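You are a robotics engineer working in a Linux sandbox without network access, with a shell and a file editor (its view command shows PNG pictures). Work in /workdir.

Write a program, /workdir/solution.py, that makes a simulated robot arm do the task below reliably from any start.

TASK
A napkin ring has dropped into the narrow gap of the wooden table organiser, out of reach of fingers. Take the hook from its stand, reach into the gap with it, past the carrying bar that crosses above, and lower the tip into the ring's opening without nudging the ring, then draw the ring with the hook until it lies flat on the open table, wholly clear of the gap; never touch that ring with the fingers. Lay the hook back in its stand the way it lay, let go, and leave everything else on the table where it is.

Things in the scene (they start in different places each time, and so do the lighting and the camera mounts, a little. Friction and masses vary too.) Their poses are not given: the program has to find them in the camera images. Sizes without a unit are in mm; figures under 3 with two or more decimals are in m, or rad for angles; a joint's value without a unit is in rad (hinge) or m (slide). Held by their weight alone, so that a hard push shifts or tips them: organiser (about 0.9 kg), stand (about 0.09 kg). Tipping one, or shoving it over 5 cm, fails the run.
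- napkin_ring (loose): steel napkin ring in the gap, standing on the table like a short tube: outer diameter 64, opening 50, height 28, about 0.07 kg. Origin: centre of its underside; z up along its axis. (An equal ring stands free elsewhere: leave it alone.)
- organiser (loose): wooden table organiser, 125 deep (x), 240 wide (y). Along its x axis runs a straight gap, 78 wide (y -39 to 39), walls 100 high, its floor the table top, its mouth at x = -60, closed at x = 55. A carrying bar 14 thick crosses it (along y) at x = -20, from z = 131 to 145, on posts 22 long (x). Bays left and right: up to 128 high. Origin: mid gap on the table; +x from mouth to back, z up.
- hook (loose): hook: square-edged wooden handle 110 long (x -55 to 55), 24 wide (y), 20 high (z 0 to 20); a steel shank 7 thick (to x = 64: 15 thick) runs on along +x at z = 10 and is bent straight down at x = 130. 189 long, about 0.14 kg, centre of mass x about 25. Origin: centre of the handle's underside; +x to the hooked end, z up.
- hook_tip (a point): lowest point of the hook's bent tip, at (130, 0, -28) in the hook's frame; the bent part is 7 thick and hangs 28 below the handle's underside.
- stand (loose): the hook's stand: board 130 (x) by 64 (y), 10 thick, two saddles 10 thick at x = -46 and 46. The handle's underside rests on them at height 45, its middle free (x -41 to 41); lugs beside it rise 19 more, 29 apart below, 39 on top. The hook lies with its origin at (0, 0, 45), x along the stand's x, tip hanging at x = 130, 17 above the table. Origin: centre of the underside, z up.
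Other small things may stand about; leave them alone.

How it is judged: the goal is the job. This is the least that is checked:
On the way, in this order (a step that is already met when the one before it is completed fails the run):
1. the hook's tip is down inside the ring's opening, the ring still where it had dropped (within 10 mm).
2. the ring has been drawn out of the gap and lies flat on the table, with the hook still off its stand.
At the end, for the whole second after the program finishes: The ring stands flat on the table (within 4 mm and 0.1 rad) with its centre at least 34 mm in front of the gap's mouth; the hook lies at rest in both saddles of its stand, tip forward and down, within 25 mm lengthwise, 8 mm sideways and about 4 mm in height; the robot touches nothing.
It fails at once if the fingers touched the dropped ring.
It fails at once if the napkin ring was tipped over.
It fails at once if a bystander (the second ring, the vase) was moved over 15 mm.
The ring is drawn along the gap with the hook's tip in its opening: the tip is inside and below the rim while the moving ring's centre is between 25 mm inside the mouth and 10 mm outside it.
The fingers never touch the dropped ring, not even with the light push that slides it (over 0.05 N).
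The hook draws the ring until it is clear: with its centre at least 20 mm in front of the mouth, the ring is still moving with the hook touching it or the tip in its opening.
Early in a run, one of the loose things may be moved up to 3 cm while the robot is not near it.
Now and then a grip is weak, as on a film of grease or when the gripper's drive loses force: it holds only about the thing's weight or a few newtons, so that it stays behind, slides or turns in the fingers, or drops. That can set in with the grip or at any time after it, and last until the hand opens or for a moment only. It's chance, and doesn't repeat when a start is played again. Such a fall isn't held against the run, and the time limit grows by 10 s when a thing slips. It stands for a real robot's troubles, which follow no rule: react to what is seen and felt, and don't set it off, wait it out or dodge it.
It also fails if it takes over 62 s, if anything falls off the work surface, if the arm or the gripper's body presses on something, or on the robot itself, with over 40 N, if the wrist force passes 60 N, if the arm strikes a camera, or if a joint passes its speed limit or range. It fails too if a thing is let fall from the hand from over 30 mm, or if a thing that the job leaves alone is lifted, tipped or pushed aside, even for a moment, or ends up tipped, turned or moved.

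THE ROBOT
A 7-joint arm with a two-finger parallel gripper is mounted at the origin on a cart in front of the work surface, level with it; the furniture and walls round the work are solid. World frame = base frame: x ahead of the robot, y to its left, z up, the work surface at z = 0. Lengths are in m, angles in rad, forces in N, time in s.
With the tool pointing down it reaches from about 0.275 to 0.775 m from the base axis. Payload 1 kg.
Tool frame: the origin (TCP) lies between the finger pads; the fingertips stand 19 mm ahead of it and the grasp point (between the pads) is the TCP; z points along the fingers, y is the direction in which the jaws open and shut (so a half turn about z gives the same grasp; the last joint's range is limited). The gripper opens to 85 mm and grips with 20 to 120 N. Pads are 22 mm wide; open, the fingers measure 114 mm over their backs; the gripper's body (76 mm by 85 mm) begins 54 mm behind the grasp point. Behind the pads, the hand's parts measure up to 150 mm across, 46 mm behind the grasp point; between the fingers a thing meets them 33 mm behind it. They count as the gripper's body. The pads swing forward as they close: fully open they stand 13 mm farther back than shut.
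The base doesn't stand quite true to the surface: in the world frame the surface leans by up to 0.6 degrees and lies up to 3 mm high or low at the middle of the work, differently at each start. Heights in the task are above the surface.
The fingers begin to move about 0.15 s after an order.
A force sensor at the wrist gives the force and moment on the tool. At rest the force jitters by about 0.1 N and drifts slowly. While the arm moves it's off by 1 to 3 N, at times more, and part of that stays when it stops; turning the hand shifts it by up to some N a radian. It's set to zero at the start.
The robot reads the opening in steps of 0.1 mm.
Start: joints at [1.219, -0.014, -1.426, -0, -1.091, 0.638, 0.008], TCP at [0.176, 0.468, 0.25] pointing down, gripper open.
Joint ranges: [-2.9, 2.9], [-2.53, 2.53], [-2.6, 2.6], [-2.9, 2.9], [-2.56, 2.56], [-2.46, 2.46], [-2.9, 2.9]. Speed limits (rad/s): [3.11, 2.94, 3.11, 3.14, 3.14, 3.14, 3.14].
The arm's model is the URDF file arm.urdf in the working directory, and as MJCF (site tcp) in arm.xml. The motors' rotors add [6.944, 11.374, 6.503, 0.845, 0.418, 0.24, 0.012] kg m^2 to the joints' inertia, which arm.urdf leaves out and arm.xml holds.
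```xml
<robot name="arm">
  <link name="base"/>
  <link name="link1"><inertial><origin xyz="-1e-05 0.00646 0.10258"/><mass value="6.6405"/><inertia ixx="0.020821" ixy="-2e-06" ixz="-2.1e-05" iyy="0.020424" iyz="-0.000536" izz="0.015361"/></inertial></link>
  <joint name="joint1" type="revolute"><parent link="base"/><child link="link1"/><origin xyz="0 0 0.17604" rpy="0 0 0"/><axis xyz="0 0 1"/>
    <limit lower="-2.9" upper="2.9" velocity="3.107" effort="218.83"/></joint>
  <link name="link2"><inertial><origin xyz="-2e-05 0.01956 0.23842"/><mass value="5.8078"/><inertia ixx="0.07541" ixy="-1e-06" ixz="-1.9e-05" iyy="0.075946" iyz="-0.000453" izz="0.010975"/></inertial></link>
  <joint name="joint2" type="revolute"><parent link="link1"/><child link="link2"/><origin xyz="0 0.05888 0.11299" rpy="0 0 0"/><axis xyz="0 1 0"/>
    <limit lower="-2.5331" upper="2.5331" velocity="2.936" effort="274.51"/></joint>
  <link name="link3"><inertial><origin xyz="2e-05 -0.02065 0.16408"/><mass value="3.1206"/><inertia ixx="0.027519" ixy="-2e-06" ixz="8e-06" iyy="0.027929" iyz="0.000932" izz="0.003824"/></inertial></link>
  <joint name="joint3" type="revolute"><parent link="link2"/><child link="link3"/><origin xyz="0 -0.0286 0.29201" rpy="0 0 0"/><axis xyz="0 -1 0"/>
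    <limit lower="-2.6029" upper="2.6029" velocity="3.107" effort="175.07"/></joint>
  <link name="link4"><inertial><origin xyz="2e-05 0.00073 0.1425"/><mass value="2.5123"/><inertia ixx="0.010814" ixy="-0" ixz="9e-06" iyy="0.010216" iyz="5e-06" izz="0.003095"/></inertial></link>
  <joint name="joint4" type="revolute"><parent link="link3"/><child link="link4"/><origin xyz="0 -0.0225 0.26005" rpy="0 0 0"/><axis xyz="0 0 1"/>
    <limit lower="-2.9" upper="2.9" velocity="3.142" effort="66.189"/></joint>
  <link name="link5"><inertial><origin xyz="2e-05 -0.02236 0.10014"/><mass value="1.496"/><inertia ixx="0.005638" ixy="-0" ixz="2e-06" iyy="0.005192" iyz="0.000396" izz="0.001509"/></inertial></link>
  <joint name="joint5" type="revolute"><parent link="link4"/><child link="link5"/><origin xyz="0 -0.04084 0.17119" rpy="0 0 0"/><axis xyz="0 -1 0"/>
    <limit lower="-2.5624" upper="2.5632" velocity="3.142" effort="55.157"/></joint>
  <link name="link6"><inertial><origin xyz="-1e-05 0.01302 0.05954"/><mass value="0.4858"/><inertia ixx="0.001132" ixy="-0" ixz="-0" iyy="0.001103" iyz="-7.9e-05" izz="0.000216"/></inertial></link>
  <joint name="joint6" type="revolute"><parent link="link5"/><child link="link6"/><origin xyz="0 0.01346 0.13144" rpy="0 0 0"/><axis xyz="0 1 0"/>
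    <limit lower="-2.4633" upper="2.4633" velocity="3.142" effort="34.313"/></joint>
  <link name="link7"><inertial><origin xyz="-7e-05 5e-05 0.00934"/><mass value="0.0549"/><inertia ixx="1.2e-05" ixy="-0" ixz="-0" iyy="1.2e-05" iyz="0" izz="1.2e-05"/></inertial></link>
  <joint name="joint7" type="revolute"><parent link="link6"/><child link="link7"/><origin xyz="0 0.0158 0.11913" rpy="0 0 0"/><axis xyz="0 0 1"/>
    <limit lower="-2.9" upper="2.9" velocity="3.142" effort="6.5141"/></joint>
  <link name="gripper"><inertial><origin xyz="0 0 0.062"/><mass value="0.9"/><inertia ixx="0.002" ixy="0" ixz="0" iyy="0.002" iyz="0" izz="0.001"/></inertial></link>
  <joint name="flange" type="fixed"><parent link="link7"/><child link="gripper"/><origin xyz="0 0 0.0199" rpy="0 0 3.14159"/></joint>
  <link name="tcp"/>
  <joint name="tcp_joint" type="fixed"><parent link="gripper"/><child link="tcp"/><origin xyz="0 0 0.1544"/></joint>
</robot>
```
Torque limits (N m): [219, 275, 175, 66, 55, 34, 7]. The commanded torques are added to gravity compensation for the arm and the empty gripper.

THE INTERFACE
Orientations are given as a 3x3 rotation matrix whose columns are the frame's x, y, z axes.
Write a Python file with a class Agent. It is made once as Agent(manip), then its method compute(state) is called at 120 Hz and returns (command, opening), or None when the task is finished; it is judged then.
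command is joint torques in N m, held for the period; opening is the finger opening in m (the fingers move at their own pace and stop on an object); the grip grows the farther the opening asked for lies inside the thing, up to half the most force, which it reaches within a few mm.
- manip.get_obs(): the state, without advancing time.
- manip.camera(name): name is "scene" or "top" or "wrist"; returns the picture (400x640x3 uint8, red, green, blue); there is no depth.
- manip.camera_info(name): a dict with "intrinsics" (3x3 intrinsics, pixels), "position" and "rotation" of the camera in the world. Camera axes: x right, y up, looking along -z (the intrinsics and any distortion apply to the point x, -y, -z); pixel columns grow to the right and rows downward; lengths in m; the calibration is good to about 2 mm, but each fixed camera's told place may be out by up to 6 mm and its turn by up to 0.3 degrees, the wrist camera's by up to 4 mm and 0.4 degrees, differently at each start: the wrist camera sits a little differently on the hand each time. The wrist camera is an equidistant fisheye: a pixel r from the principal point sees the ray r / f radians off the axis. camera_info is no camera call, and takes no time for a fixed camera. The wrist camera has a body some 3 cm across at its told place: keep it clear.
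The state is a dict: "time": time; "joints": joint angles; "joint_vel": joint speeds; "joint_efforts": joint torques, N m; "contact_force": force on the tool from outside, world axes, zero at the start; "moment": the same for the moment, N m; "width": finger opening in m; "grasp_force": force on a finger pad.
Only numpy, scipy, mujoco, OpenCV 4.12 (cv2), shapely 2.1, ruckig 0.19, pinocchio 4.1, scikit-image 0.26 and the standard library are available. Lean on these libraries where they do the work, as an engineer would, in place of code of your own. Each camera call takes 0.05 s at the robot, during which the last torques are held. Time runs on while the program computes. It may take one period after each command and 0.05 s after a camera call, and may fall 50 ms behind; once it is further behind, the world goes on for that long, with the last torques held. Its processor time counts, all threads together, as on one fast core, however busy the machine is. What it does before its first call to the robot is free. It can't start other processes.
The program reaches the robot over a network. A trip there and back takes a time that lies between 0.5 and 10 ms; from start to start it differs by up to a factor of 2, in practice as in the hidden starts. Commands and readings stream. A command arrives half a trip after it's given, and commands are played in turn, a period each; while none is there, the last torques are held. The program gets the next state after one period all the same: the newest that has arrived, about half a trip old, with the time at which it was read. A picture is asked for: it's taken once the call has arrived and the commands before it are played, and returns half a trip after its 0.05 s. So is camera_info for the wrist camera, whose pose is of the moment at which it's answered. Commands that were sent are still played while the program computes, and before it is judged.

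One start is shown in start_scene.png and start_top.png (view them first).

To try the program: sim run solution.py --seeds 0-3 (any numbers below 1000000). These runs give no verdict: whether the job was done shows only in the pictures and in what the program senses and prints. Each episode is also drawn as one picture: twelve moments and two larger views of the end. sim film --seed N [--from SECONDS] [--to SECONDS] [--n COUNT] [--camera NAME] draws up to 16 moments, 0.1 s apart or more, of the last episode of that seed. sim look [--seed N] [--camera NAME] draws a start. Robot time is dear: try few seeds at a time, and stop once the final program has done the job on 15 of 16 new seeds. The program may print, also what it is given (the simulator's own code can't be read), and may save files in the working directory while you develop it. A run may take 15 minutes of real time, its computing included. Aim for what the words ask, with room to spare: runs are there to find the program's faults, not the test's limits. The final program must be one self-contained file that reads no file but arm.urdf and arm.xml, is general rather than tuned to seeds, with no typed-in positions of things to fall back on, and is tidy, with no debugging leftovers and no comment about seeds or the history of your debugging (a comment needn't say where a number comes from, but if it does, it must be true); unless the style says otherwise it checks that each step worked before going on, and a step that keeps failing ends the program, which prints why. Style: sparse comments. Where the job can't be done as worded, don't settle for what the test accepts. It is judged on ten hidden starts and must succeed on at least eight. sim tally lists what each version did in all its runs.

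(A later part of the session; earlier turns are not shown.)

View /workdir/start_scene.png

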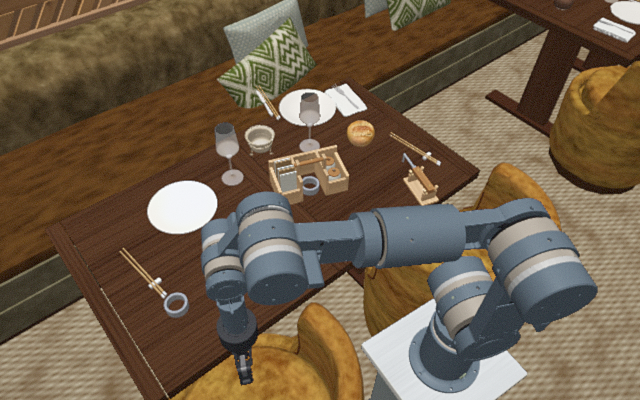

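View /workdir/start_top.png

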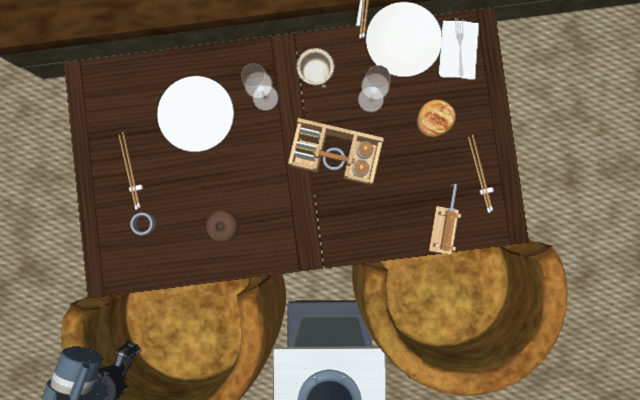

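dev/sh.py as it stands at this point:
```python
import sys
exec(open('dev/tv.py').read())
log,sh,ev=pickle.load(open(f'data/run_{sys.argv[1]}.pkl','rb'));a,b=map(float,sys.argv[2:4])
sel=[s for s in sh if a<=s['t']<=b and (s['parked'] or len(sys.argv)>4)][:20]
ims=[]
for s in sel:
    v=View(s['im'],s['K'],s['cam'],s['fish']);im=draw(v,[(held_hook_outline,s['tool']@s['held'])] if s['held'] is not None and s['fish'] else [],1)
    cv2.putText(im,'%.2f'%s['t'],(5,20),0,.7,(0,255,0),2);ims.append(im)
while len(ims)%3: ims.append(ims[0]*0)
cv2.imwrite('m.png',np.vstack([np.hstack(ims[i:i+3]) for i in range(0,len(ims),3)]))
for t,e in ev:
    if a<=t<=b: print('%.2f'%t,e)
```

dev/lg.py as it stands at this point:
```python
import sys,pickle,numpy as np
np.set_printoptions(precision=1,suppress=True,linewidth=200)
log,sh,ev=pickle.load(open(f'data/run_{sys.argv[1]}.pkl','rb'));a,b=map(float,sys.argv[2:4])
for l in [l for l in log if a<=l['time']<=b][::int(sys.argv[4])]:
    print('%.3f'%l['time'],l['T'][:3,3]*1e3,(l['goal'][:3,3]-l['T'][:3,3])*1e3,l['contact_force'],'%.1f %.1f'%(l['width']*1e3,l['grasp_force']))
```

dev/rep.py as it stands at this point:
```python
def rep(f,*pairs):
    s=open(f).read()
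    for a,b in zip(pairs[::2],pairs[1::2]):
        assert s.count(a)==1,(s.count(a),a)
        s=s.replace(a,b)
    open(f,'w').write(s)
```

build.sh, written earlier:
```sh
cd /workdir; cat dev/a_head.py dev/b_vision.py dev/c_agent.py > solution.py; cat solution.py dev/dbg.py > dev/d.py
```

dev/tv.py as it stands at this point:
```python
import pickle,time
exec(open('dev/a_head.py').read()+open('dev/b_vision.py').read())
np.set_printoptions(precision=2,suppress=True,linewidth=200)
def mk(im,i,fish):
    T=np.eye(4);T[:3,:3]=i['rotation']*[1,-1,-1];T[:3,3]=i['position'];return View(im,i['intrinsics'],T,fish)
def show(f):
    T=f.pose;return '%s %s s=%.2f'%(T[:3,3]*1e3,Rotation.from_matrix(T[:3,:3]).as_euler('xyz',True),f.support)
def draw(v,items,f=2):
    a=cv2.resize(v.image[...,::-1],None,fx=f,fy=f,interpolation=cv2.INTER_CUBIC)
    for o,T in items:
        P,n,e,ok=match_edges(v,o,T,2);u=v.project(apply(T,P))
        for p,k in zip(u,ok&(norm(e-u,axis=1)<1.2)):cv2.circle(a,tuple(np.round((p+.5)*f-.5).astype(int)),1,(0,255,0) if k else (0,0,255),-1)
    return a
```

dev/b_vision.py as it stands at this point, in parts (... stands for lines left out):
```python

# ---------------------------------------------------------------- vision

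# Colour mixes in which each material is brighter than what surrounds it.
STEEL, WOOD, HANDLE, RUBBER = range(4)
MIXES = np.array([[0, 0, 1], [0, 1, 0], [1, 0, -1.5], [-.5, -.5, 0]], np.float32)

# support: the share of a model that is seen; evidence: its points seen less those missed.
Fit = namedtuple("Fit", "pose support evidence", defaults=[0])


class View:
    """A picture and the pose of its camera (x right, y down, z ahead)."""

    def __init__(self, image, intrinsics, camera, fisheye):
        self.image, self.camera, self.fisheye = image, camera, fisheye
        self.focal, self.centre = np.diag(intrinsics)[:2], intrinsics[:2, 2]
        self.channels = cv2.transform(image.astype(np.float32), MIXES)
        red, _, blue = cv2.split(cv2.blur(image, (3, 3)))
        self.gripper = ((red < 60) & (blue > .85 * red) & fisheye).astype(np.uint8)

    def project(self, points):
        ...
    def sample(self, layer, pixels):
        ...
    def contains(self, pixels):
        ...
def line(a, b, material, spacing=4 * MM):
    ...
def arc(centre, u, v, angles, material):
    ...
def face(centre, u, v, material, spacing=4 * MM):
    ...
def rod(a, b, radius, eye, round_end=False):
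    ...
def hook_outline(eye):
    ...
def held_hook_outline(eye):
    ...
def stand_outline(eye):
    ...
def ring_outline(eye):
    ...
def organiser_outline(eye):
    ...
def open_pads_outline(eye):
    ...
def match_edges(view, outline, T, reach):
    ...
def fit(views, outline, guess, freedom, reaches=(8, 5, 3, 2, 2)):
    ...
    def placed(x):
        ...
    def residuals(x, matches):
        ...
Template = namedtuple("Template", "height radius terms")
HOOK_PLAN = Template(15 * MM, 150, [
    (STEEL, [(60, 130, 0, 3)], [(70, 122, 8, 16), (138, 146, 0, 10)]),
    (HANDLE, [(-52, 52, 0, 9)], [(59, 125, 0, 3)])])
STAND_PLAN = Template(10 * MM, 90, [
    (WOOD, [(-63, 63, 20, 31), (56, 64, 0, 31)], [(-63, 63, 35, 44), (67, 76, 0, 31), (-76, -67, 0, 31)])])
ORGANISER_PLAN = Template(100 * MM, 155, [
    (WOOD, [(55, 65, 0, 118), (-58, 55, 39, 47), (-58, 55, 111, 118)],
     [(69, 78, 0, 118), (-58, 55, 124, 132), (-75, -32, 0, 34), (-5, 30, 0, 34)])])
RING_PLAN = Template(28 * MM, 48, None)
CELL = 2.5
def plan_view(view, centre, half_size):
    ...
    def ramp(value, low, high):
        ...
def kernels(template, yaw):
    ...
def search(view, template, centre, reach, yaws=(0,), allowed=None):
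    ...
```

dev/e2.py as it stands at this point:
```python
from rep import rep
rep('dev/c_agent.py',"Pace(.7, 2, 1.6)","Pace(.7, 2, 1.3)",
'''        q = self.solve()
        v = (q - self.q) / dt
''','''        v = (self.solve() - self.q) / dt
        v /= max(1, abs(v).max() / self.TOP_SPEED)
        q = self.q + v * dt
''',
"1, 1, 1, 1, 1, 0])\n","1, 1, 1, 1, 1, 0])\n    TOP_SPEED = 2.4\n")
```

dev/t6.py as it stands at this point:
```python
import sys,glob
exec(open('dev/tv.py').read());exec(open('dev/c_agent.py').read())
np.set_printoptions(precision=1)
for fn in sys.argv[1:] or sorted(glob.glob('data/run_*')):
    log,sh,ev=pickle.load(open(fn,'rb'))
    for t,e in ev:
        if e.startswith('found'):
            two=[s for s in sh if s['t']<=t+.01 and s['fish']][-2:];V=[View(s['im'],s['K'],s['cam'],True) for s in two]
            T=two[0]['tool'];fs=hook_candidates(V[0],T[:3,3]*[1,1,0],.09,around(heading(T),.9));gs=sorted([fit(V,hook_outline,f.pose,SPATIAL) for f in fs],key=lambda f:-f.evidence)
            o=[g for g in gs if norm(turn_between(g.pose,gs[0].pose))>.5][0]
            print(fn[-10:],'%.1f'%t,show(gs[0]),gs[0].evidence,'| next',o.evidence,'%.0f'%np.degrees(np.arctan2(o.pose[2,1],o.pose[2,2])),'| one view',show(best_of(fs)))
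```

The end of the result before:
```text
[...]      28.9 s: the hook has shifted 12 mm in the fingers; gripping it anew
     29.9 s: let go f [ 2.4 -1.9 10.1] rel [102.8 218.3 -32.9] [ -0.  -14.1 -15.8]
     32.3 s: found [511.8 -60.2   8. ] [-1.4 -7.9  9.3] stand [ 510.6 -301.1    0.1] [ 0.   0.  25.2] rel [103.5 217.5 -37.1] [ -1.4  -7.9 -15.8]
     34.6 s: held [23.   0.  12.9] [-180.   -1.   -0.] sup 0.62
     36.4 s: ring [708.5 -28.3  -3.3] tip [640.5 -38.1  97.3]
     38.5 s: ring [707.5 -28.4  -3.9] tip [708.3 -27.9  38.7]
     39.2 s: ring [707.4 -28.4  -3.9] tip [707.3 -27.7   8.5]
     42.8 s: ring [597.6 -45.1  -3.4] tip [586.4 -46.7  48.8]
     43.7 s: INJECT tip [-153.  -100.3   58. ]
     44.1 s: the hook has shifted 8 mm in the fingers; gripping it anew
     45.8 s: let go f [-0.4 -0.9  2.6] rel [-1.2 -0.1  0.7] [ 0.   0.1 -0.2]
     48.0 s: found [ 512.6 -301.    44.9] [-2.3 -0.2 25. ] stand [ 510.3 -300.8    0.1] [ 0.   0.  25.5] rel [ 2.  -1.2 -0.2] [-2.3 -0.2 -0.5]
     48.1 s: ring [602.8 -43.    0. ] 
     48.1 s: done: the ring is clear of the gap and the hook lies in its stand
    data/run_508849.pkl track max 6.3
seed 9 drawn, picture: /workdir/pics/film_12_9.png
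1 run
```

```bash
cd /workdir; python dev/sh.py 508849 4 35 | grep -v found; cp m.png m2.png;  python dev/lg.py 508849 6.8 7.8 4;  python dev/lg.py 508849 21 23 8
```

View /workdir/m2.png

```text
5.75 grip [22. -0. 10.] [-180.    0.    0.]
5.75 held [23.6 -0.  11. ] [180.   -1.4   0. ] sup 0.71
6.38 ring [716.3 -26.4   0. ] tip [ 636.1 -264.3   56.8]
6.83 grip [24.3  0.  14.7] [-180.     6.3    0.1]
7.73 let go f [ 1.7 -0.6  4.7] rel [-1.9  0.5 19.9] [0.2 0.1 0.1]
12.07 grip [16. -0. 10.] [-180.    0.    0.]
12.07 held [17.5  0.  11.1] [180.   -1.3   0.1] sup 0.83
12.53 grip [16. -0. 10.] [-180.    0.    0.]
12.97 ring [716.3 -26.4   0. ] tip [ 627.7 -246.6   57.1]
13.43 grip [16. -0. 10.] [-180.    0.    0.]
13.82 grip [16. -0. 10.] [-180.    0.    0.]
14.22 grip [16. -0. 10.] [-180.    0.    0.]
14.62 grip [16. -0. 10.] [-180.    0.    0.]
15.12 ring [711.2 -28.1  -2.1] tip [644.2 -36.6 101.5]
15.57 grip [16. -0. 10.] [-180.    0.    0.]
15.97 grip [16. -0. 10.] [-180.    0.    0.]
16.37 grip [16. -0. 10.] [-180.    0.    0.]
16.66 let go f [-0.1 -1.7 -0.2] rel [154.6 202.6  26.5] [  0.   -0.  -15.6]
21.07 grip [22.  -0.  13.2] [-180.    0.    0.]
21.07 held [24.4  0.  15.7] [-180.    -2.8   -0. ] sup 0.90
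21.52 grip [22.  -0.  13.2] [-180.    0.    0.]
21.93 grip [22.  -0.  13.2] [-180.    0.    0.]
22.32 grip [24.6  0.1  5.4] [180.  -16.6  -0. ]
23.51 let go f [ 2.4 -0.4 10.8] rel [ 99.  219.8 -31.1] [  0.   -8.7 -15.6]
28.27 grip [22.  -0.  12.7] [-180.    0.    0.]
28.27 held [23.1  0.  12.9] [180.  -1.   0.] sup 0.64
28.72 grip [24.5  0.  17. ] [-180.     4.5    0. ]
29.87 let go f [ 2.4 -1.9 10.1] rel [102.8 218.3 -32.9] [ -0.  -14.1 -15.8]
34.62 grip [22.  -0.  12.9] [-180.    0.    0.]
34.62 held [23.   0.  12.9] [-180.   -1.   -0.] sup 0.62
6.800 [ 530.2 -265.    95.4] [ 0.6  1.4 -0.4] [-1.4 -2.2 -2.4] 22.9 62.7
6.883 [ 530.2 -249.8   95.2] [ 0.7 -0.3 -0.1] [-1.6 -1.2 -2.3] 22.9 59.0
6.917 [ 530.3 -244.7   95.2] [ 0.7 -0.9 -0.1] [-1.6  1.8 -1.6] 22.9 59.0
6.950 [ 530.4 -242.9   95.2] [ 0.6 -0.6 -0.2] [-1.4  0.4 -1.5] 22.9 59.0
6.983 [ 530.3 -243.3   95.2] [ 0.7 -0.  -0.2] [-3.1  0.7 -0.7] 24.0 59.0
7.017 [ 530.2 -243.7   95.2] [ 0.8  0.3 -0.2] [-2.5 -1.1 -0.5] 24.6 59.0
7.050 [ 530.2 -243.7   95.2] [ 0.8  0.4 -0.2] [-1.7 -1.7 -0.4] 24.0 59.0
7.133 [ 530.3 -243.7   95.2] [ 0.7  0.2 -0.1] [-2.7 -0.8 -2.2] 22.6 59.0
7.167 [ 530.9 -244.    95.2] [ 0.1 -0.3 -0.1] [-1.6 -1.  -1.8] 22.6 59.0
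7.200 [ 531.4 -245.1   95.1] [-0.3 -1.  -0.1] [-0.6 -1.  -2.2] 22.6 59.0
7.233 [ 531.7 -247.2   95. ] [-0.5 -1.5  0. ] [-1.9  0.5 -2.5] 22.6 59.0
7.267 [ 531.9 -250.5   95. ] [-0.5 -1.9  0.1] [-1.5 -0.7 -2.8] 22.6 59.0
7.300 [ 532.  -254.6   95. ] [-0.5 -2.1  0.1] [-1.7 -1.5 -2.2] 22.6 59.0
7.333 [ 532.3 -259.4   95. ] [-0.5 -2.2  0.2] [-0.7 -2.5 -1.1] 22.6 59.0
7.367 [ 532.5 -264.5   95. ] [-0.5 -2.2  0.2] [-1.1 -4.1 -2.5] 22.6 60.8
7.400 [ 532.6 -269.6   95. ] [-0.5 -2.   0.2] [-0.8 -2.7 -1.1] 22.6 60.8
7.433 [ 532.8 -274.2   95. ] [-0.5 -1.7  0.2] [-1.1 -2.5 -1.5] 22.6 60.8
7.467 [ 532.8 -278.2   95.1] [-0.4 -1.4  0.1] [-1.4 -2.  -1.7] 22.6 60.8
7.500 [ 532.9 -281.3   95.1] [-0.3 -1.1  0.1] [-1.5 -3.  -2.4] 22.6 60.8
7.533 [ 532.9 -283.3   95.2] [-0.2 -0.8  0. ] [-1.2 -2.5 -2.5] 22.6 60.8
7.567 [ 532.8 -284.5   95.2] [-0.1 -0.5 -0.2] [-1.3 -1.8 -1.2] 22.6 60.8
7.600 [ 532.7 -284.9   94.5] [-0.  -0.3 -0.5] [-1.1 -1.7 -1.1] 22.6 60.8
7.633 [ 532.5 -284.8   92.9] [ 0.2 -0.4 -0.8] [-1.9 -0.7 -0.5] 22.6 60.8
7.667 [ 532.3 -284.8   90.4] [ 0.3 -0.5 -0.8] [-2.  -1.7 -1.3] 22.6 60.8
7.700 [ 532.4 -284.8   88. ] [ 0.3 -0.5 -0.7] [ 0.8 -0.2  7. ] 22.6 61.9
7.733 [ 532.4 -284.8   86.7] [ 0.2 -0.5 -0.1] [ 1.7 -0.6  4.7] 22.6 62.1
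7.767 [ 532.7 -285.1   87.2] [-0.  -0.1 -0.6] [ 2.4 -1.4  8. ] 22.6 61.8
7.800 [ 532.5 -285.1   87. ] [ 0.2 -0.2 -0.4] [-0.8 -1.9  4.9] 22.6 61.8
21.000 [585.8 -49.5  31.9] [-0.4  0.4  1.1] [-1.7 -1.6 -2.2] 23.0 59.4
21.067 [585.9 -49.5  31.9] [-0.4  0.4  1.1] [-1.5 -1.5 -2.1] 23.0 59.4
21.183 [585.9 -49.5  32.6] [-0.4  0.4  1. ] [-1.7 -1.8 -3.2] 23.0 59.4
21.250 [585.9 -49.1  36.7] [-0.3  0.   0.4] [-1.2 -1.8 -3.3] 23.0 59.4
21.317 [586.2 -48.4  44.1] [-0.3 -0.7  0.4] [-2.  -2.3 -4.3] 23.0 59.3
21.383 [586.6 -48.2  54.4] [-0.4 -0.8  0.8] [-2.8 -2.6 -2.6] 23.0 59.2
21.450 [586.9 -48.3  66.3] [-0.3 -0.6  1.1] [-3.2 -1.9 -1.2] 23.0 59.2
21.517 [587.2 -48.4  78.1] [-0.2 -0.4  1.2] [-3.7 -2.6 -2.6] 23.0 59.3
21.633 [587.3 -48.7  92.8] [-0.5 -0.1  0.7] [-1.6 -1.6 -2.6] 23.0 59.3
21.700 [584.2 -49.1  95.8] [-0.7 -0.3  0.7] [-0.1 -1.8 -1.1] 23.0 59.3
21.767 [576.8 -49.8  96.6] [-0.6 -0.8  0.3] [-0.9 -1.1 -2. ] 23.0 59.3
21.833 [566.5 -51.5  97. ] [-0.9 -0.9 -0.1] [-0.7 -0.9 -0.2] 23.0 59.3
21.900 [554.3 -53.6  97.1] [-1.3 -0.9 -0.2] [-0.5 -1.3 -0.2] 23.0 59.3
22.017 [532.8 -57.2  97.1] [-0.9 -0.8 -0.2] [-2.1 -1.7 -0.6] 23.0 59.3
22.083 [524.4 -58.7  97.1] [-0.9 -0.7 -0.2] [-2.5 -1.8 -1.6] 23.0 59.3
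22.150 [519.5 -59.5  97. ] [-0.6 -0.6 -0.1] [-2.2 -1.5 -1.2] 23.0 59.3
22.217 [518.1 -59.7  96.9] [ 0.  -0.4 -0.1] [-1.9 -1.  -1.6] 23.0 59.3
22.283 [521.2 -58.7  96.5] [ 0.6 -0.1  0. ] [-3.5 -1.4 -2.6] 23.0 59.3
22.408 [527.6 -56.3  96.1] [-1.1 -0.9  0.1] [ 0.2  0.7 -1.5] 23.0 59.3
22.475 [526.9 -56.5  96.2] [-0.4 -0.6 -0. ] [-1.8 -1.5 -1.6] 23.0 59.3
22.592 [526.7 -56.5  96. ] [-0.2 -0.6 -0.1] [-0.5 -1.  -1.4] 23.0 59.3
22.658 [525.9 -57.4  94.5] [ 0.7  0.2 -0.4] [-1.7 -1.4 -1.5] 23.0 59.3
22.725 [525.5 -58.6  90.1] [ 1.1  1.5 -0.6] [-2.2 -2.3 -1.9] 23.0 59.3
22.792 [525.6 -58.7  82.9] [ 1.1  1.7 -0.9] [-2.7 -1.7 -0. ] 23.0 59.3
22.858 [525.8 -58.2  73.7] [ 0.9  1.3 -1.1] [-1.8 -2.1 -0.3] 23.0 59.3
22.925 [526.  -57.7  63.8] [ 0.7  0.9 -1.1] [-2.9  0.  -4. ] 23.0 59.2
22.992 [526.3 -57.3  54.6] [ 0.5  0.6 -1. ] [-0.4  0.4 -2.3] 23.0 59.2
```

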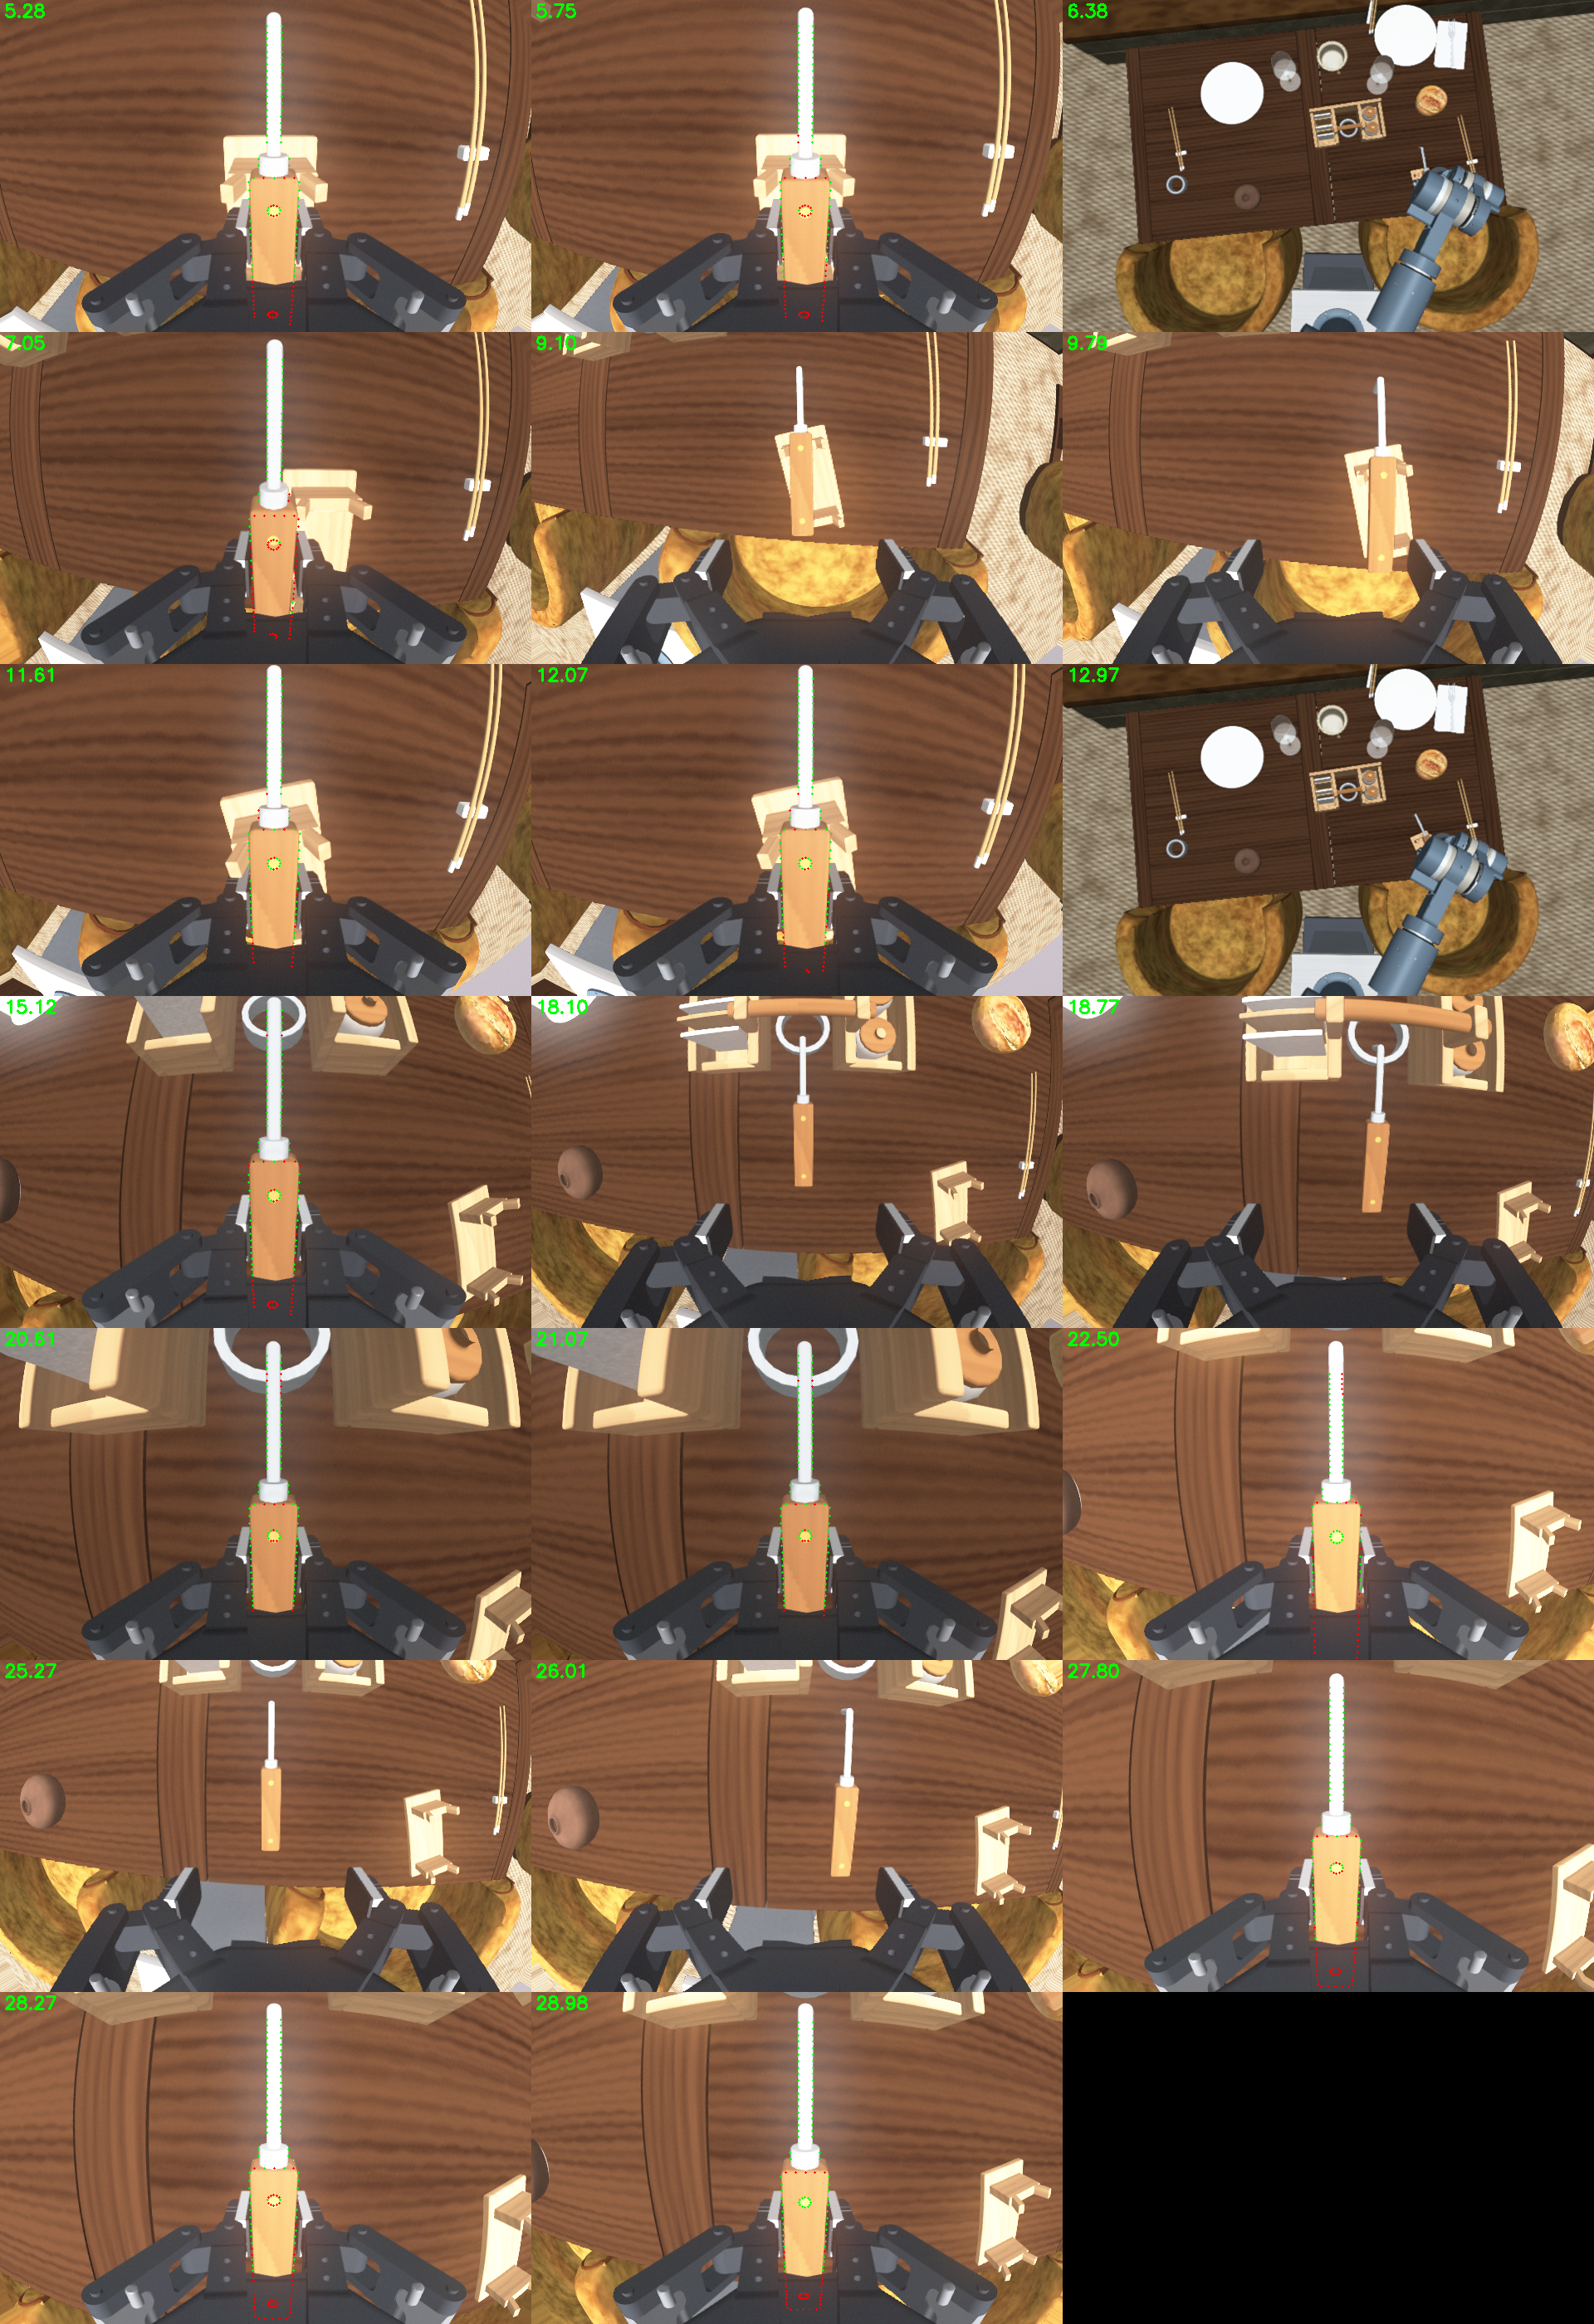

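```bash
cd /workdir; cat > dev/e6.py <<'E'
from rep import rep
rep('dev/b_vision.py',
'''        self.gripper = ((red < 60) & (blue > .85 * red) & fisheye).astype(np.uint8)
''','''        self.gripper = ((red < 90) & (blue > .75 * red) & fisheye).astype(np.uint8)
        self.gripper[int(self.centre[1] + PALM_ANGLE * self.focal[1]):] = fisheye
''',
"# support: the","PALM_ANGLE = .41    # the palm fills the wrist picture below this angle\n\n# support: the")
E
PYTHONPATH=dev python dev/e6.py; sh dev/build.sh; cat > dev/t7.py <<'E'
import sys,glob
exec(open('dev/tv.py').read());exec(open('dev/c_agent.py').read())
np.set_printoptions(precision=1)
for fn in sys.argv[1:] or sorted(glob.glob('data/run_*')):
    log,sh,ev=pickle.load(open(fn,'rb'));ref=None;print(fn)
    for s in sh:
        if s['held'] is None: ref=None;continue
        if not s['fish'] or quarter_turns(DOWN@s['held']): continue
        v=View(s['im'],s['K'],s['cam'],True);T=s['tool']
        if ref is None: held=s['held']
        F=[fit([v],o,T@held,IN_JAWS,(8,4,2,2)) for o in (held_hook_outline,hook_outline)];P=[inv(T)@f.pose for f in F]
        px=v.project(apply(F[0].pose,RIVET))[1]
        # centre line
        xs=np.arange(20,145,.1);u=v.project(apply(T@held,np.c_[xs,0*xs,0*xs+np.interp(xs,[55,64,66],[20,17.5,13])]*1e-3))
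        c=np.mean([v.sample(v.image.astype(np.float32),(u+[k,0])[None])[0] for k in (-2,0,2)],0);r=c[:,2]/c[:,0]
        j=u[np.argmax((r>.75)&(xs>45)),1];g=c[:-20,2]-c[20:,2];g[xs[:-20]<120]=0;cap=u[10+np.argmax(g),1]
        if ref is None: ref=(P,px,j,cap);print(' -- ref')
        d=[(apply(a,HOOK_ENDS)-apply(b,HOOK_ENDS))[:,2]*1e3 for a,b in zip(P,ref[0])]
        print('  %.1f'%s['t'],'nocap',d[0],'%.2f'%F[0].support,'cap',d[1],'%.2f'%F[1].support,'riv %.1f junc %.1f cap %.1f'%(px-ref[1],j-ref[2],cap-ref[3]))
E
OMP_NUM_THREADS=1 python dev/t7.py data/run_508849.pkl data/run_502914.pkl data/run_537284.pkl
```

```text
data/run_508849.pkl
 -- ref
  5.3 nocap [0. 0. 0.] 0.94 cap [0. 0. 0.] 0.95 riv 0.0 junc 0.0 cap 0.0
  5.8 nocap [-6.6  7.3 -1. ] 0.93 cap [-4.3 -1.1 -3. ] 0.83 riv 1.3 junc 2.2 cap -6.3
  6.8 nocap [-10.4  14.4  -0.3] 0.93 cap [-12.5  14.   -1.6] 0.92 riv 1.2 junc 3.5 cap -9.4
  7.0 nocap [-10.8  26.3   4.5] 0.95 cap [-11.9  25.    3.4] 0.94 riv -4.0 junc 0.5 cap -5.9
 -- ref
  11.6 nocap [0. 0. 0.] 0.91 cap [0. 0. 0.] 0.92 riv 0.0 junc 0.0 cap 0.0
  12.1 nocap [ 0.1 -0.3 -0.1] 0.92 cap [ 0.3 -1.  -0.2] 0.92 riv -0.0 junc 0.0 cap -0.0
  12.5 nocap [-1.9  2.3 -0.2] 0.93 cap [-0.2  0.  -0.1] 0.93 riv 0.1 junc 0.0 cap -0.0
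  13.4 nocap [-0.6  1.6  0.3] 0.91 cap [-0.1  0.4  0.1] 0.91 riv 0.0 junc -0.0 cap 0.7
  13.8 nocap [-0.4  0.7  0. ] 0.93 cap [-0.   0.3  0.1] 0.94 riv -0.1 junc -0.0 cap 0.7
  14.2 nocap [-1.8 -1.3 -1.6] 0.91 cap [ 0.7 -3.8 -1.1] 0.91 riv 0.1 junc 0.0 cap 0.7
  14.6 nocap [-1.8  2.8  0. ] 0.92 cap [0.5 0.5 0.5] 0.89 riv 0.1 junc -0.0 cap 1.6
  15.1 nocap [0.6 3.4 1.8] 0.91 cap [-0.7  3.6  1.1] 0.93 riv 0.0 junc -0.3 cap -0.0
  15.6 nocap [-0.7  2.7  0.7] 0.93 cap [1.6 0.5 1.2] 0.88 riv 0.1 junc 0.0 cap 0.0
  16.0 nocap [-1.6 -1.7 -1.6] 0.92 cap [ 0.7 -3.8 -1.1] 0.92 riv 0.1 junc 0.0 cap 0.7
  16.4 nocap [0.3 2.1 1.1] 0.93 cap [-0.4  1.9  0.5] 0.92 riv -0.1 junc -0.3 cap -0.9
 -- ref
  20.6 nocap [0. 0. 0.] 0.90 cap [0. 0. 0.] 0.93 riv 0.0 junc 0.0 cap 0.0
  21.1 nocap [-0.4  0.3 -0.1] 0.91 cap [-0.5  0.9  0.1] 0.93 riv -0.0 junc 0.3 cap -1.6
  21.5 nocap [-0.6 -0.2 -0.5] 0.92 cap [ 0.1 -0.5 -0.1] 0.91 riv -0.1 junc 0.3 cap -0.0
  21.9 nocap [-2.1  0.6 -1. ] 0.93 cap [-2.2  0.5 -1.1] 0.91 riv -0.1 junc 0.3 cap -3.2
  22.3 nocap [-5.8 -1.7 -4.2] 0.92 cap [ 1.5 -6.4 -1.7] 0.90 riv -0.1 junc 0.3 cap -1.2
  22.5 nocap [-5.6 -2.3 -4.3] 0.91 cap [ 1.5 -6.5 -1.8] 0.89 riv -0.2 junc 0.3 cap -0.9
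 -- ref
  27.8 nocap [0. 0. 0.] 0.92 cap [0. 0. 0.] 0.93 riv 0.0 junc 0.0 cap 0.0
  28.3 nocap [-5.2  8.1  0.2] 0.90 cap [-5.4  7.7 -0. ] 0.91 riv 1.1 junc 2.2 cap -4.9
  28.7 nocap [-5.3  7.8  0.1] 0.83 cap [-4.   3.9 -0.8] 0.79 riv 0.9 junc 3.1 cap -3.9
  29.0 nocap [-5.7 13.2  2. ] 0.92 cap [-7.7 13.3  0.9] 0.93 riv 1.1 junc 2.9 cap -3.0
 -- ref
  34.1 nocap [0. 0. 0.] 0.89 cap [0. 0. 0.] 0.90 riv 0.0 junc 0.0 cap 0.0
  34.6 nocap [-0.2  0.6  0.1] 0.91 cap [-0.4  1.2  0.3] 0.90 riv 0.1 junc -0.0 cap -0.5
  35.1 nocap [0.9 2.8 1.7] 0.93 cap [-1.5  5.2  1.2] 0.93 riv 0.0 junc -0.2 cap -0.0
  35.5 nocap [ 0.1 -0.5 -0.2] 0.89 cap [ 0.1 -0.5 -0.1] 0.91 riv 0.1 junc 0.0 cap 0.0
  35.9 nocap [0.8 3.4 1.9] 0.91 cap [-1.6  5.8  1.4] 0.93 riv 0.1 junc -0.2 cap 2.1
  36.4 nocap [2.5 5.  3.5] 0.90 cap [-2.3  8.5  2.1] 0.92 riv -0.0 junc -0.2 cap 0.5
  36.9 nocap [1.7 5.  3. ] 0.92 cap [-1.5  7.3  2.1] 0.91 riv 0.1 junc -0.2 cap -6.0
  37.3 nocap [0.1 1.7 0.8] 0.93 cap [-0.8  2.7  0.6] 0.91 riv 0.1 junc -0.2 cap -0.5
  37.7 nocap [2.6 3.7 3. ] 0.93 cap [-1.5  6.9  1.9] 0.91 riv -0.2 junc -0.2 cap 0.5
  38.1 nocap [2.9 4.3 3.5] 0.93 cap [-1.2  6.7  2. ] 0.93 riv -0.1 junc -0.2 cap 0.5
  38.5 nocap [3.2 3.7 3.4] 0.92 cap [7.7 1.4 5.2] 0.93 riv -0.2 junc -0.2 cap 13.1
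  39.2 nocap [3.4 3.3 3.3] 0.93 cap [-0.9  6.5  2.1] 0.91 riv -0.2 junc -0.2 cap 0.5
  39.7 nocap [3.2 4.2 3.6] 0.90 cap [-1.4  7.1  2.1] 0.91 riv -0.0 junc -0.2 cap 0.5
  40.1 nocap [3.6 3.3 3.5] 0.91 cap [-1.4  6.7  1.9] 0.92 riv -0.2 junc -0.2 cap 0.5
  40.5 nocap [3.  3.3 3.1] 0.91 cap [-1.3  6.4  1.8] 0.91 riv -0.1 junc -0.2 cap 0.2
  40.9 nocap [ 0.  -0.3 -0.1] 0.84 cap [-0.2  0.4  0.1] 0.88 riv 0.1 junc 0.0 cap -0.5
  41.3 nocap [-0.1 -0.1 -0.1] 0.82 cap [ 0.3 -1.2 -0.3] 0.84 riv 0.1 junc 0.0 cap -0.5
  42.8 nocap [0.4 1.8 0.9] 0.86 cap [-0.8  2.9  0.7] 0.89 riv 0.1 junc -0.2 cap 0.9
  43.3 nocap [1.  1.5 1.2] 0.87 cap [-1.   3.7  0.9] 0.88 riv 0.1 junc -0.2 cap 2.1
  43.7 nocap [3.5 2.6 3.1] 0.92 cap [-0.5  4.3  1.4] 0.94 riv -0.2 junc -0.2 cap 0.5
  44.1 nocap [6.8 5.1 6.1] 0.89 cap [1.3 6.8 3.6] 0.88 riv -2.5 junc -2.1 cap 3.0
  44.2 nocap [6.6 5.1 6. ] 0.89 cap [1.7 6.  3.4] 0.86 riv -2.5 junc -2.1 cap 1.6
data/run_502914.pkl
 -- ref
  6.3 nocap [0. 0. 0.] 0.93 cap [0. 0. 0.] 0.92 riv 0.0 junc 0.0 cap 0.0
  6.7 nocap [-0.1  0.6  0.2] 0.94 cap [-0.3  0.4  0. ] 0.94 riv 0.2 junc -0.0 cap 1.4
  7.1 nocap [0.1 0.4 0.2] 0.91 cap [-0.3  0.4 -0. ] 0.92 riv 0.2 junc 0.0 cap 0.5
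  7.5 nocap [ 2.4 -0.4  1.3] 0.91 cap [-0.6  2.1  0.5] 0.92 riv 0.3 junc 0.0 cap 1.4
  7.9 nocap [2.3 1.1 1.8] 0.94 cap [-0.3  1.9  0.6] 0.96 riv 0.3 junc 0.0 cap 0.9
  8.3 nocap [1.2 1.1 1.2] 0.94 cap [-0.4  1.2  0.2] 0.94 riv 0.4 junc -0.0 cap 1.4
  8.7 nocap [2.4 0.8 1.8] 0.94 cap [-0.4  2.   0.6] 0.95 riv 0.3 junc 0.0 cap 1.4
  9.1 nocap [2.8 0.9 2. ] 0.93 cap [-0.4  2.2  0.6] 0.92 riv 0.3 junc -0.0 cap 1.4
  9.5 nocap [0.2 0.2 0.2] 0.93 cap [-0.3  0.2 -0.1] 0.92 riv 0.2 junc -0.0 cap 1.4
  10.2 nocap [ 1.  -0.1  0.6] 0.90 cap [-0.4  0.5 -0. ] 0.88 riv 0.4 junc -0.0 cap 1.4
  10.6 nocap [2.5 0.8 1.8] 0.92 cap [-0.6  2.6  0.7] 0.94 riv 0.3 junc -0.0 cap -0.0
  11.0 nocap [1.5 0.8 1.2] 0.94 cap [-0.6  1.8  0.4] 0.93 riv 0.4 junc -0.0 cap 1.4
  11.4 nocap [-0.9 -0.3 -0.6] 0.92 cap [ 0.  -1.3 -0.5] 0.93 riv 0.3 junc 0.0 cap 1.6
  11.8 nocap [-1.1 -0.4 -0.9] 0.92 cap [ 0.2 -1.7 -0.6] 0.93 riv 0.2 junc 0.0 cap 2.5
  12.2 nocap [2.8 1.7 2.3] 0.93 cap [-1.5  4.1  0.7] 0.92 riv 0.6 junc -0.0 cap 1.6
  12.5 nocap [2.9 2.  2.5] 0.91 cap [-4.7  6.  -0.3] 0.89 riv 0.6 junc -0.0 cap -3.0
  12.9 nocap [2.3 1.  1.8] 0.94 cap [-0.8  2.6  0.6] 0.92 riv 0.4 junc 0.0 cap 1.4
  13.3 nocap [-0.1  0.  -0. ] 0.94 cap [ 0.1 -0.3 -0.1] 0.94 riv 0.2 junc -0.0 cap 2.5
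  13.7 nocap [3.5 0.3 2.2] 0.93 cap [-0.6  2.6  0.7] 0.91 riv 0.3 junc -0.0 cap 1.4
 -- ref
  18.7 nocap [0. 0. 0.] 0.89 cap [0. 0. 0.] 0.89 riv 0.0 junc 0.0 cap 0.0
  19.1 nocap [ 0.1 -0.1 -0. ] 0.90 cap [ 0.1 -0.   0.1] 0.89 riv 0.0 junc -0.0 cap -0.0
  19.5 nocap [-0.   0.1  0. ] 0.90 cap [-0.   0.3  0.1] 0.91 riv -0.0 junc -0.0 cap -0.0
  19.9 nocap [-1.1  0.6 -0.4] 0.93 cap [ 0.3 -0.4  0. ] 0.92 riv -0.0 junc -0.0 cap -0.5
  20.3 nocap [-4.6 -1.1 -3.2] 0.92 cap [ 1.2 -5.4 -1.5] 0.92 riv 0.0 junc 0.3 cap -0.0
  20.7 nocap [-0.9  1.2 -0.1] 0.92 cap [-0.5  0.9  0.1] 0.91 riv 0.2 junc -0.0 cap -0.0
  21.1 nocap [-0.4  0.9  0.1] 0.91 cap [-2.2  2.4 -0.3] 0.87 riv 0.1 junc -0.0 cap -3.4
  21.5 nocap [-0.8  0.7 -0.2] 0.93 cap [ 0.1 -0.2 -0. ] 0.92 riv 0.1 junc -0.0 cap -0.5
  21.9 nocap [-4.3 -1.2 -3.1] 0.93 cap [ 1.1 -4.9 -1.4] 0.93 riv -0.0 junc 0.3 cap -0.9
  22.3 nocap [ 0.2 -0.3  0. ] 0.91 cap [ 0.6 -1.5 -0.3] 0.93 riv -0.1 junc -0.0 cap -0.0
  22.7 nocap [-0.4  0.6  0. ] 0.90 cap [ 0.2 -0.1  0.1] 0.92 riv -0.1 junc -0.0 cap 0.9
  23.1 nocap [-0.2  0.5  0.1] 0.92 cap [ 8.4 -4.9  3.1] 0.92 riv -0.0 junc -0.0 cap 11.0
  23.8 nocap [-0.4  0.6 -0. ] 0.90 cap [ 0.4 -0.3  0.1] 0.92 riv -0.0 junc -0.0 cap 0.7
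  24.2 nocap [-0.3  0.  -0.2] 0.90 cap [ 0.3 -0.6 -0. ] 0.91 riv -0.0 junc -0.0 cap 0.9
  24.6 nocap [ 0.3 -0.7 -0.1] 0.91 cap [ 0.4 -0.7 -0. ] 0.93 riv -0.1 junc 0.3 cap 0.5
  25.0 nocap [-3.9 -1.4 -2.9] 0.91 cap [ 1.2 -5.1 -1.3] 0.90 riv 0.0 junc 0.3 cap 0.0
  25.4 nocap [-4.1 -1.6 -3.1] 0.91 cap [ 1.3 -5.5 -1.4] 0.88 riv -0.1 junc 0.3 cap -0.7
  25.8 nocap [-4.5 -1.  -3.1] 0.91 cap [ 1.2 -5.1 -1.4] 0.90 riv 0.0 junc 0.3 cap -0.5
  27.3 nocap [-4.2 -1.3 -3. ] 0.91 cap [ 1.4 -5.6 -1.5] 0.91 riv 0.0 junc 0.3 cap -0.0
  27.7 nocap [-3.9 -1.8 -3.1] 0.84 cap [ 1.1 -5.4 -1.5] 0.83 riv 0.0 junc 0.3 cap -2.5
  28.1 nocap [-2.9 -0.2 -1.8] 0.93 cap [ 0.8 -3.  -0.8] 0.94 riv -0.0 junc -0.0 cap -0.0
  28.5 nocap [-1.5  0.6 -0.6] 0.93 cap [ 0.2 -0.6 -0.1] 0.93 riv -0.0 junc -0.0 cap -0.0
  28.9 nocap [-1.2  0.  -0.7] 0.91 cap [ 0.3 -0.7 -0.1] 0.90 riv -0.1 junc -0.0 cap -0.5
  29.3 nocap [-0.4 -0.1 -0.3] 0.91 cap [ 0.1 -0.   0. ] 0.91 riv -0.1 junc -0.0 cap 0.0
  29.7 nocap [-3.   0.7 -1.5] 0.87 cap [ 0.2 -1.3 -0.4] 0.87 riv -0.0 junc -0.0 cap -0.0
  30.1 nocap [-3.  -0.  -1.8] 0.93 cap [ 0.5 -2.6 -0.8] 0.94 riv 0.0 junc 0.3 cap -0.0
 -- ref
  35.2 nocap [0. 0. 0.] 0.90 cap [0. 0. 0.] 0.91 riv 0.0 junc 0.0 cap 0.0
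  35.6 nocap [-0.1  0.2  0. ] 0.92 cap [-0.  0. -0.] 0.92 riv -0.0 junc 0.3 cap 1.4
  36.0 nocap [-1.2  0.8 -0.4] 0.92 cap [-0.1  0.  -0.1] 0.92 riv 0.0 junc 0.3 cap -0.0
  36.4 nocap [ 1.4 -0.1  0.8] 0.91 cap [-0.2  0.9  0.2] 0.91 riv 0.2 junc 0.0 cap 1.4
  36.8 nocap [1.4 1.  1.2] 0.92 cap [-0.5  2.3  0.6] 0.92 riv 0.1 junc -0.0 cap -0.0
  37.2 nocap [0.6 1.5 1. ] 0.93 cap [-0.4  1.7  0.4] 0.93 riv 0.1 junc -0.0 cap -0.0
  37.6 nocap [-1.6  0.5 -0.7] 0.92 cap [ 0.2 -1.1 -0.3] 0.93 riv -0.1 junc 0.3 cap 0.5
  38.0 nocap [0.9 0.2 0.6] 0.90 cap [ 0. -0. -0.] 0.90 riv 0.1 junc 0.3 cap 1.4
  38.6 nocap [2.2 2.1 2.2] 0.92 cap [-1.4  3.9  0.7] 0.90 riv 0.4 junc -0.0 cap 1.4
  39.0 nocap [2.3 0.6 1.6] 0.92 cap [-0.4  2.   0.6] 0.92 riv 0.0 junc -0.0 cap 1.4
  39.4 nocap [-0.6 -1.5 -1. ] 0.87 cap [ 0.3 -1.5 -0.4] 0.87 riv -0.0 junc 0.3 cap -0.0
  39.8 nocap [1.5 0.1 0.9] 0.90 cap [-0.2  0.6  0.1] 0.90 riv 0.1 junc 0.0 cap 0.7
  40.5 nocap [1.9 2.4 2.1] 0.90 cap [-1.5  4.2  0.8] 0.89 riv 0.4 junc 0.0 cap 0.0
  40.8 nocap [2.5 0.8 1.8] 0.92 cap [-0.4  1.8  0.5] 0.90 riv 0.1 junc 0.0 cap 1.4
  41.2 nocap [-0.5 -1.4 -0.9] 0.87 cap [ 0.3 -1.5 -0.4] 0.89 riv -0.1 junc 0.3 cap 1.4
  41.6 nocap [1.5 0.1 0.9] 0.90 cap [-0.2  0.7  0.1] 0.90 riv 0.1 junc 0.3 cap -0.0
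  42.3 nocap [2.2 2.2 2.2] 0.90 cap [-1.5  3.9  0.7] 0.87 riv 0.4 junc 0.0 cap 0.5
data/run_537284.pkl
 -- ref
  5.1 nocap [0. 0. 0.] 0.94 cap [0. 0. 0.] 0.94 riv 0.0 junc 0.0 cap 0.0
  5.5 nocap [-0.4  0.6  0. ] 0.93 cap [ 0.  -0.3 -0.1] 0.94 riv 0.1 junc 0.0 cap -1.4
  6.6 nocap [0.  0.6 0.2] 0.92 cap [-0.2  0.6  0.1] 0.93 riv 0.0 junc -0.0 cap -1.4
  7.0 nocap [1.9 2.7 2.3] 0.94 cap [-1.4  5.1  1.2] 0.95 riv -0.0 junc 0.0 cap 0.0
  7.4 nocap [1.  2.3 1.5] 0.94 cap [-1.   3.4  0.8] 0.95 riv 0.0 junc -0.0 cap -0.0
  7.8 nocap [0.  0.1 0. ] 0.91 cap [-0.1 -0.3 -0.1] 0.92 riv 0.1 junc -0.0 cap -1.4
  8.4 nocap [2.  4.3 2.9] 0.94 cap [-1.9  6.3  1.4] 0.94 riv 0.0 junc -0.3 cap -1.1
  8.9 nocap [1.5 3.4 2.3] 0.94 cap [-1.6  5.6  1.3] 0.95 riv 0.1 junc 0.0 cap -0.9
  9.3 nocap [0.1 1.9 0.8] 0.94 cap [-0.6  2.   0.5] 0.95 riv 0.0 junc -0.0 cap -0.0
  9.7 nocap [1.8 2.8 2.2] 0.94 cap [-3.1  5.7  0.5] 0.91 riv -0.0 junc -0.0 cap -3.7
  10.1 nocap [2.6 2.7 2.6] 0.92 cap [-1.3  5.   1.3] 0.91 riv -0.1 junc 0.0 cap -0.9
  10.7 nocap [1.9 3.2 2.4] 0.85 cap [4.1 1.5 3. ] 0.77 riv -0.1 junc 0.0 cap -6.6
  11.4 nocap [2.6 2.5 2.6] 0.90 cap [-1.2  4.8  1.2] 0.92 riv -0.1 junc 0.0 cap -0.0
  11.8 nocap [2.7 2.1 2.5] 0.93 cap [-1.2  4.5  1.1] 0.91 riv -0.0 junc -0.0 cap -0.0
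  12.2 nocap [3.  1.8 2.5] 0.94 cap [-1.3  4.8  1.2] 0.91 riv -0.0 junc -0.0 cap -0.0
  12.6 nocap [2.3 2.1 2.2] 0.94 cap [-1.3  4.7  1.1] 0.91 riv 0.0 junc -0.0 cap -0.7
  13.0 nocap [-0.1 -0.5 -0.3] 0.87 cap [ 0.1 -1.2 -0.4] 0.92 riv 0.2 junc 0.0 cap -0.9
  13.4 nocap [ 0.3 -0.8 -0.1] 0.91 cap [ 0.1 -0.8 -0.3] 0.93 riv 0.1 junc 0.0 cap -0.0
  15.1 nocap [0.2 0.3 0.2] 0.90 cap [-0.3  0.5  0. ] 0.92 riv 0.1 junc 0.0 cap -1.4
  15.5 nocap [0.4 1.  0.6] 0.92 cap [-0.5  1.5  0.3] 0.91 riv 0.1 junc -0.0 cap 0.0
  15.9 nocap [1.9 2.8 2.3] 0.94 cap [-1.3  4.9  1.2] 0.95 riv -0.0 junc 0.0 cap -0.5
  16.5 nocap [1.9 2.7 2.2] 0.94 cap [-1.2  4.7  1.2] 0.95 riv -0.0 junc 0.0 cap -0.9
  17.0 nocap [1.2 1.8 1.5] 0.94 cap [-0.7  2.8  0.7] 0.93 riv -0.0 junc 0.0 cap -0.0
  17.4 nocap [-0.   0.4  0.1] 0.91 cap [-0.2  0.4  0.1] 0.91 riv -0.0 junc 0.0 cap 0.0
```

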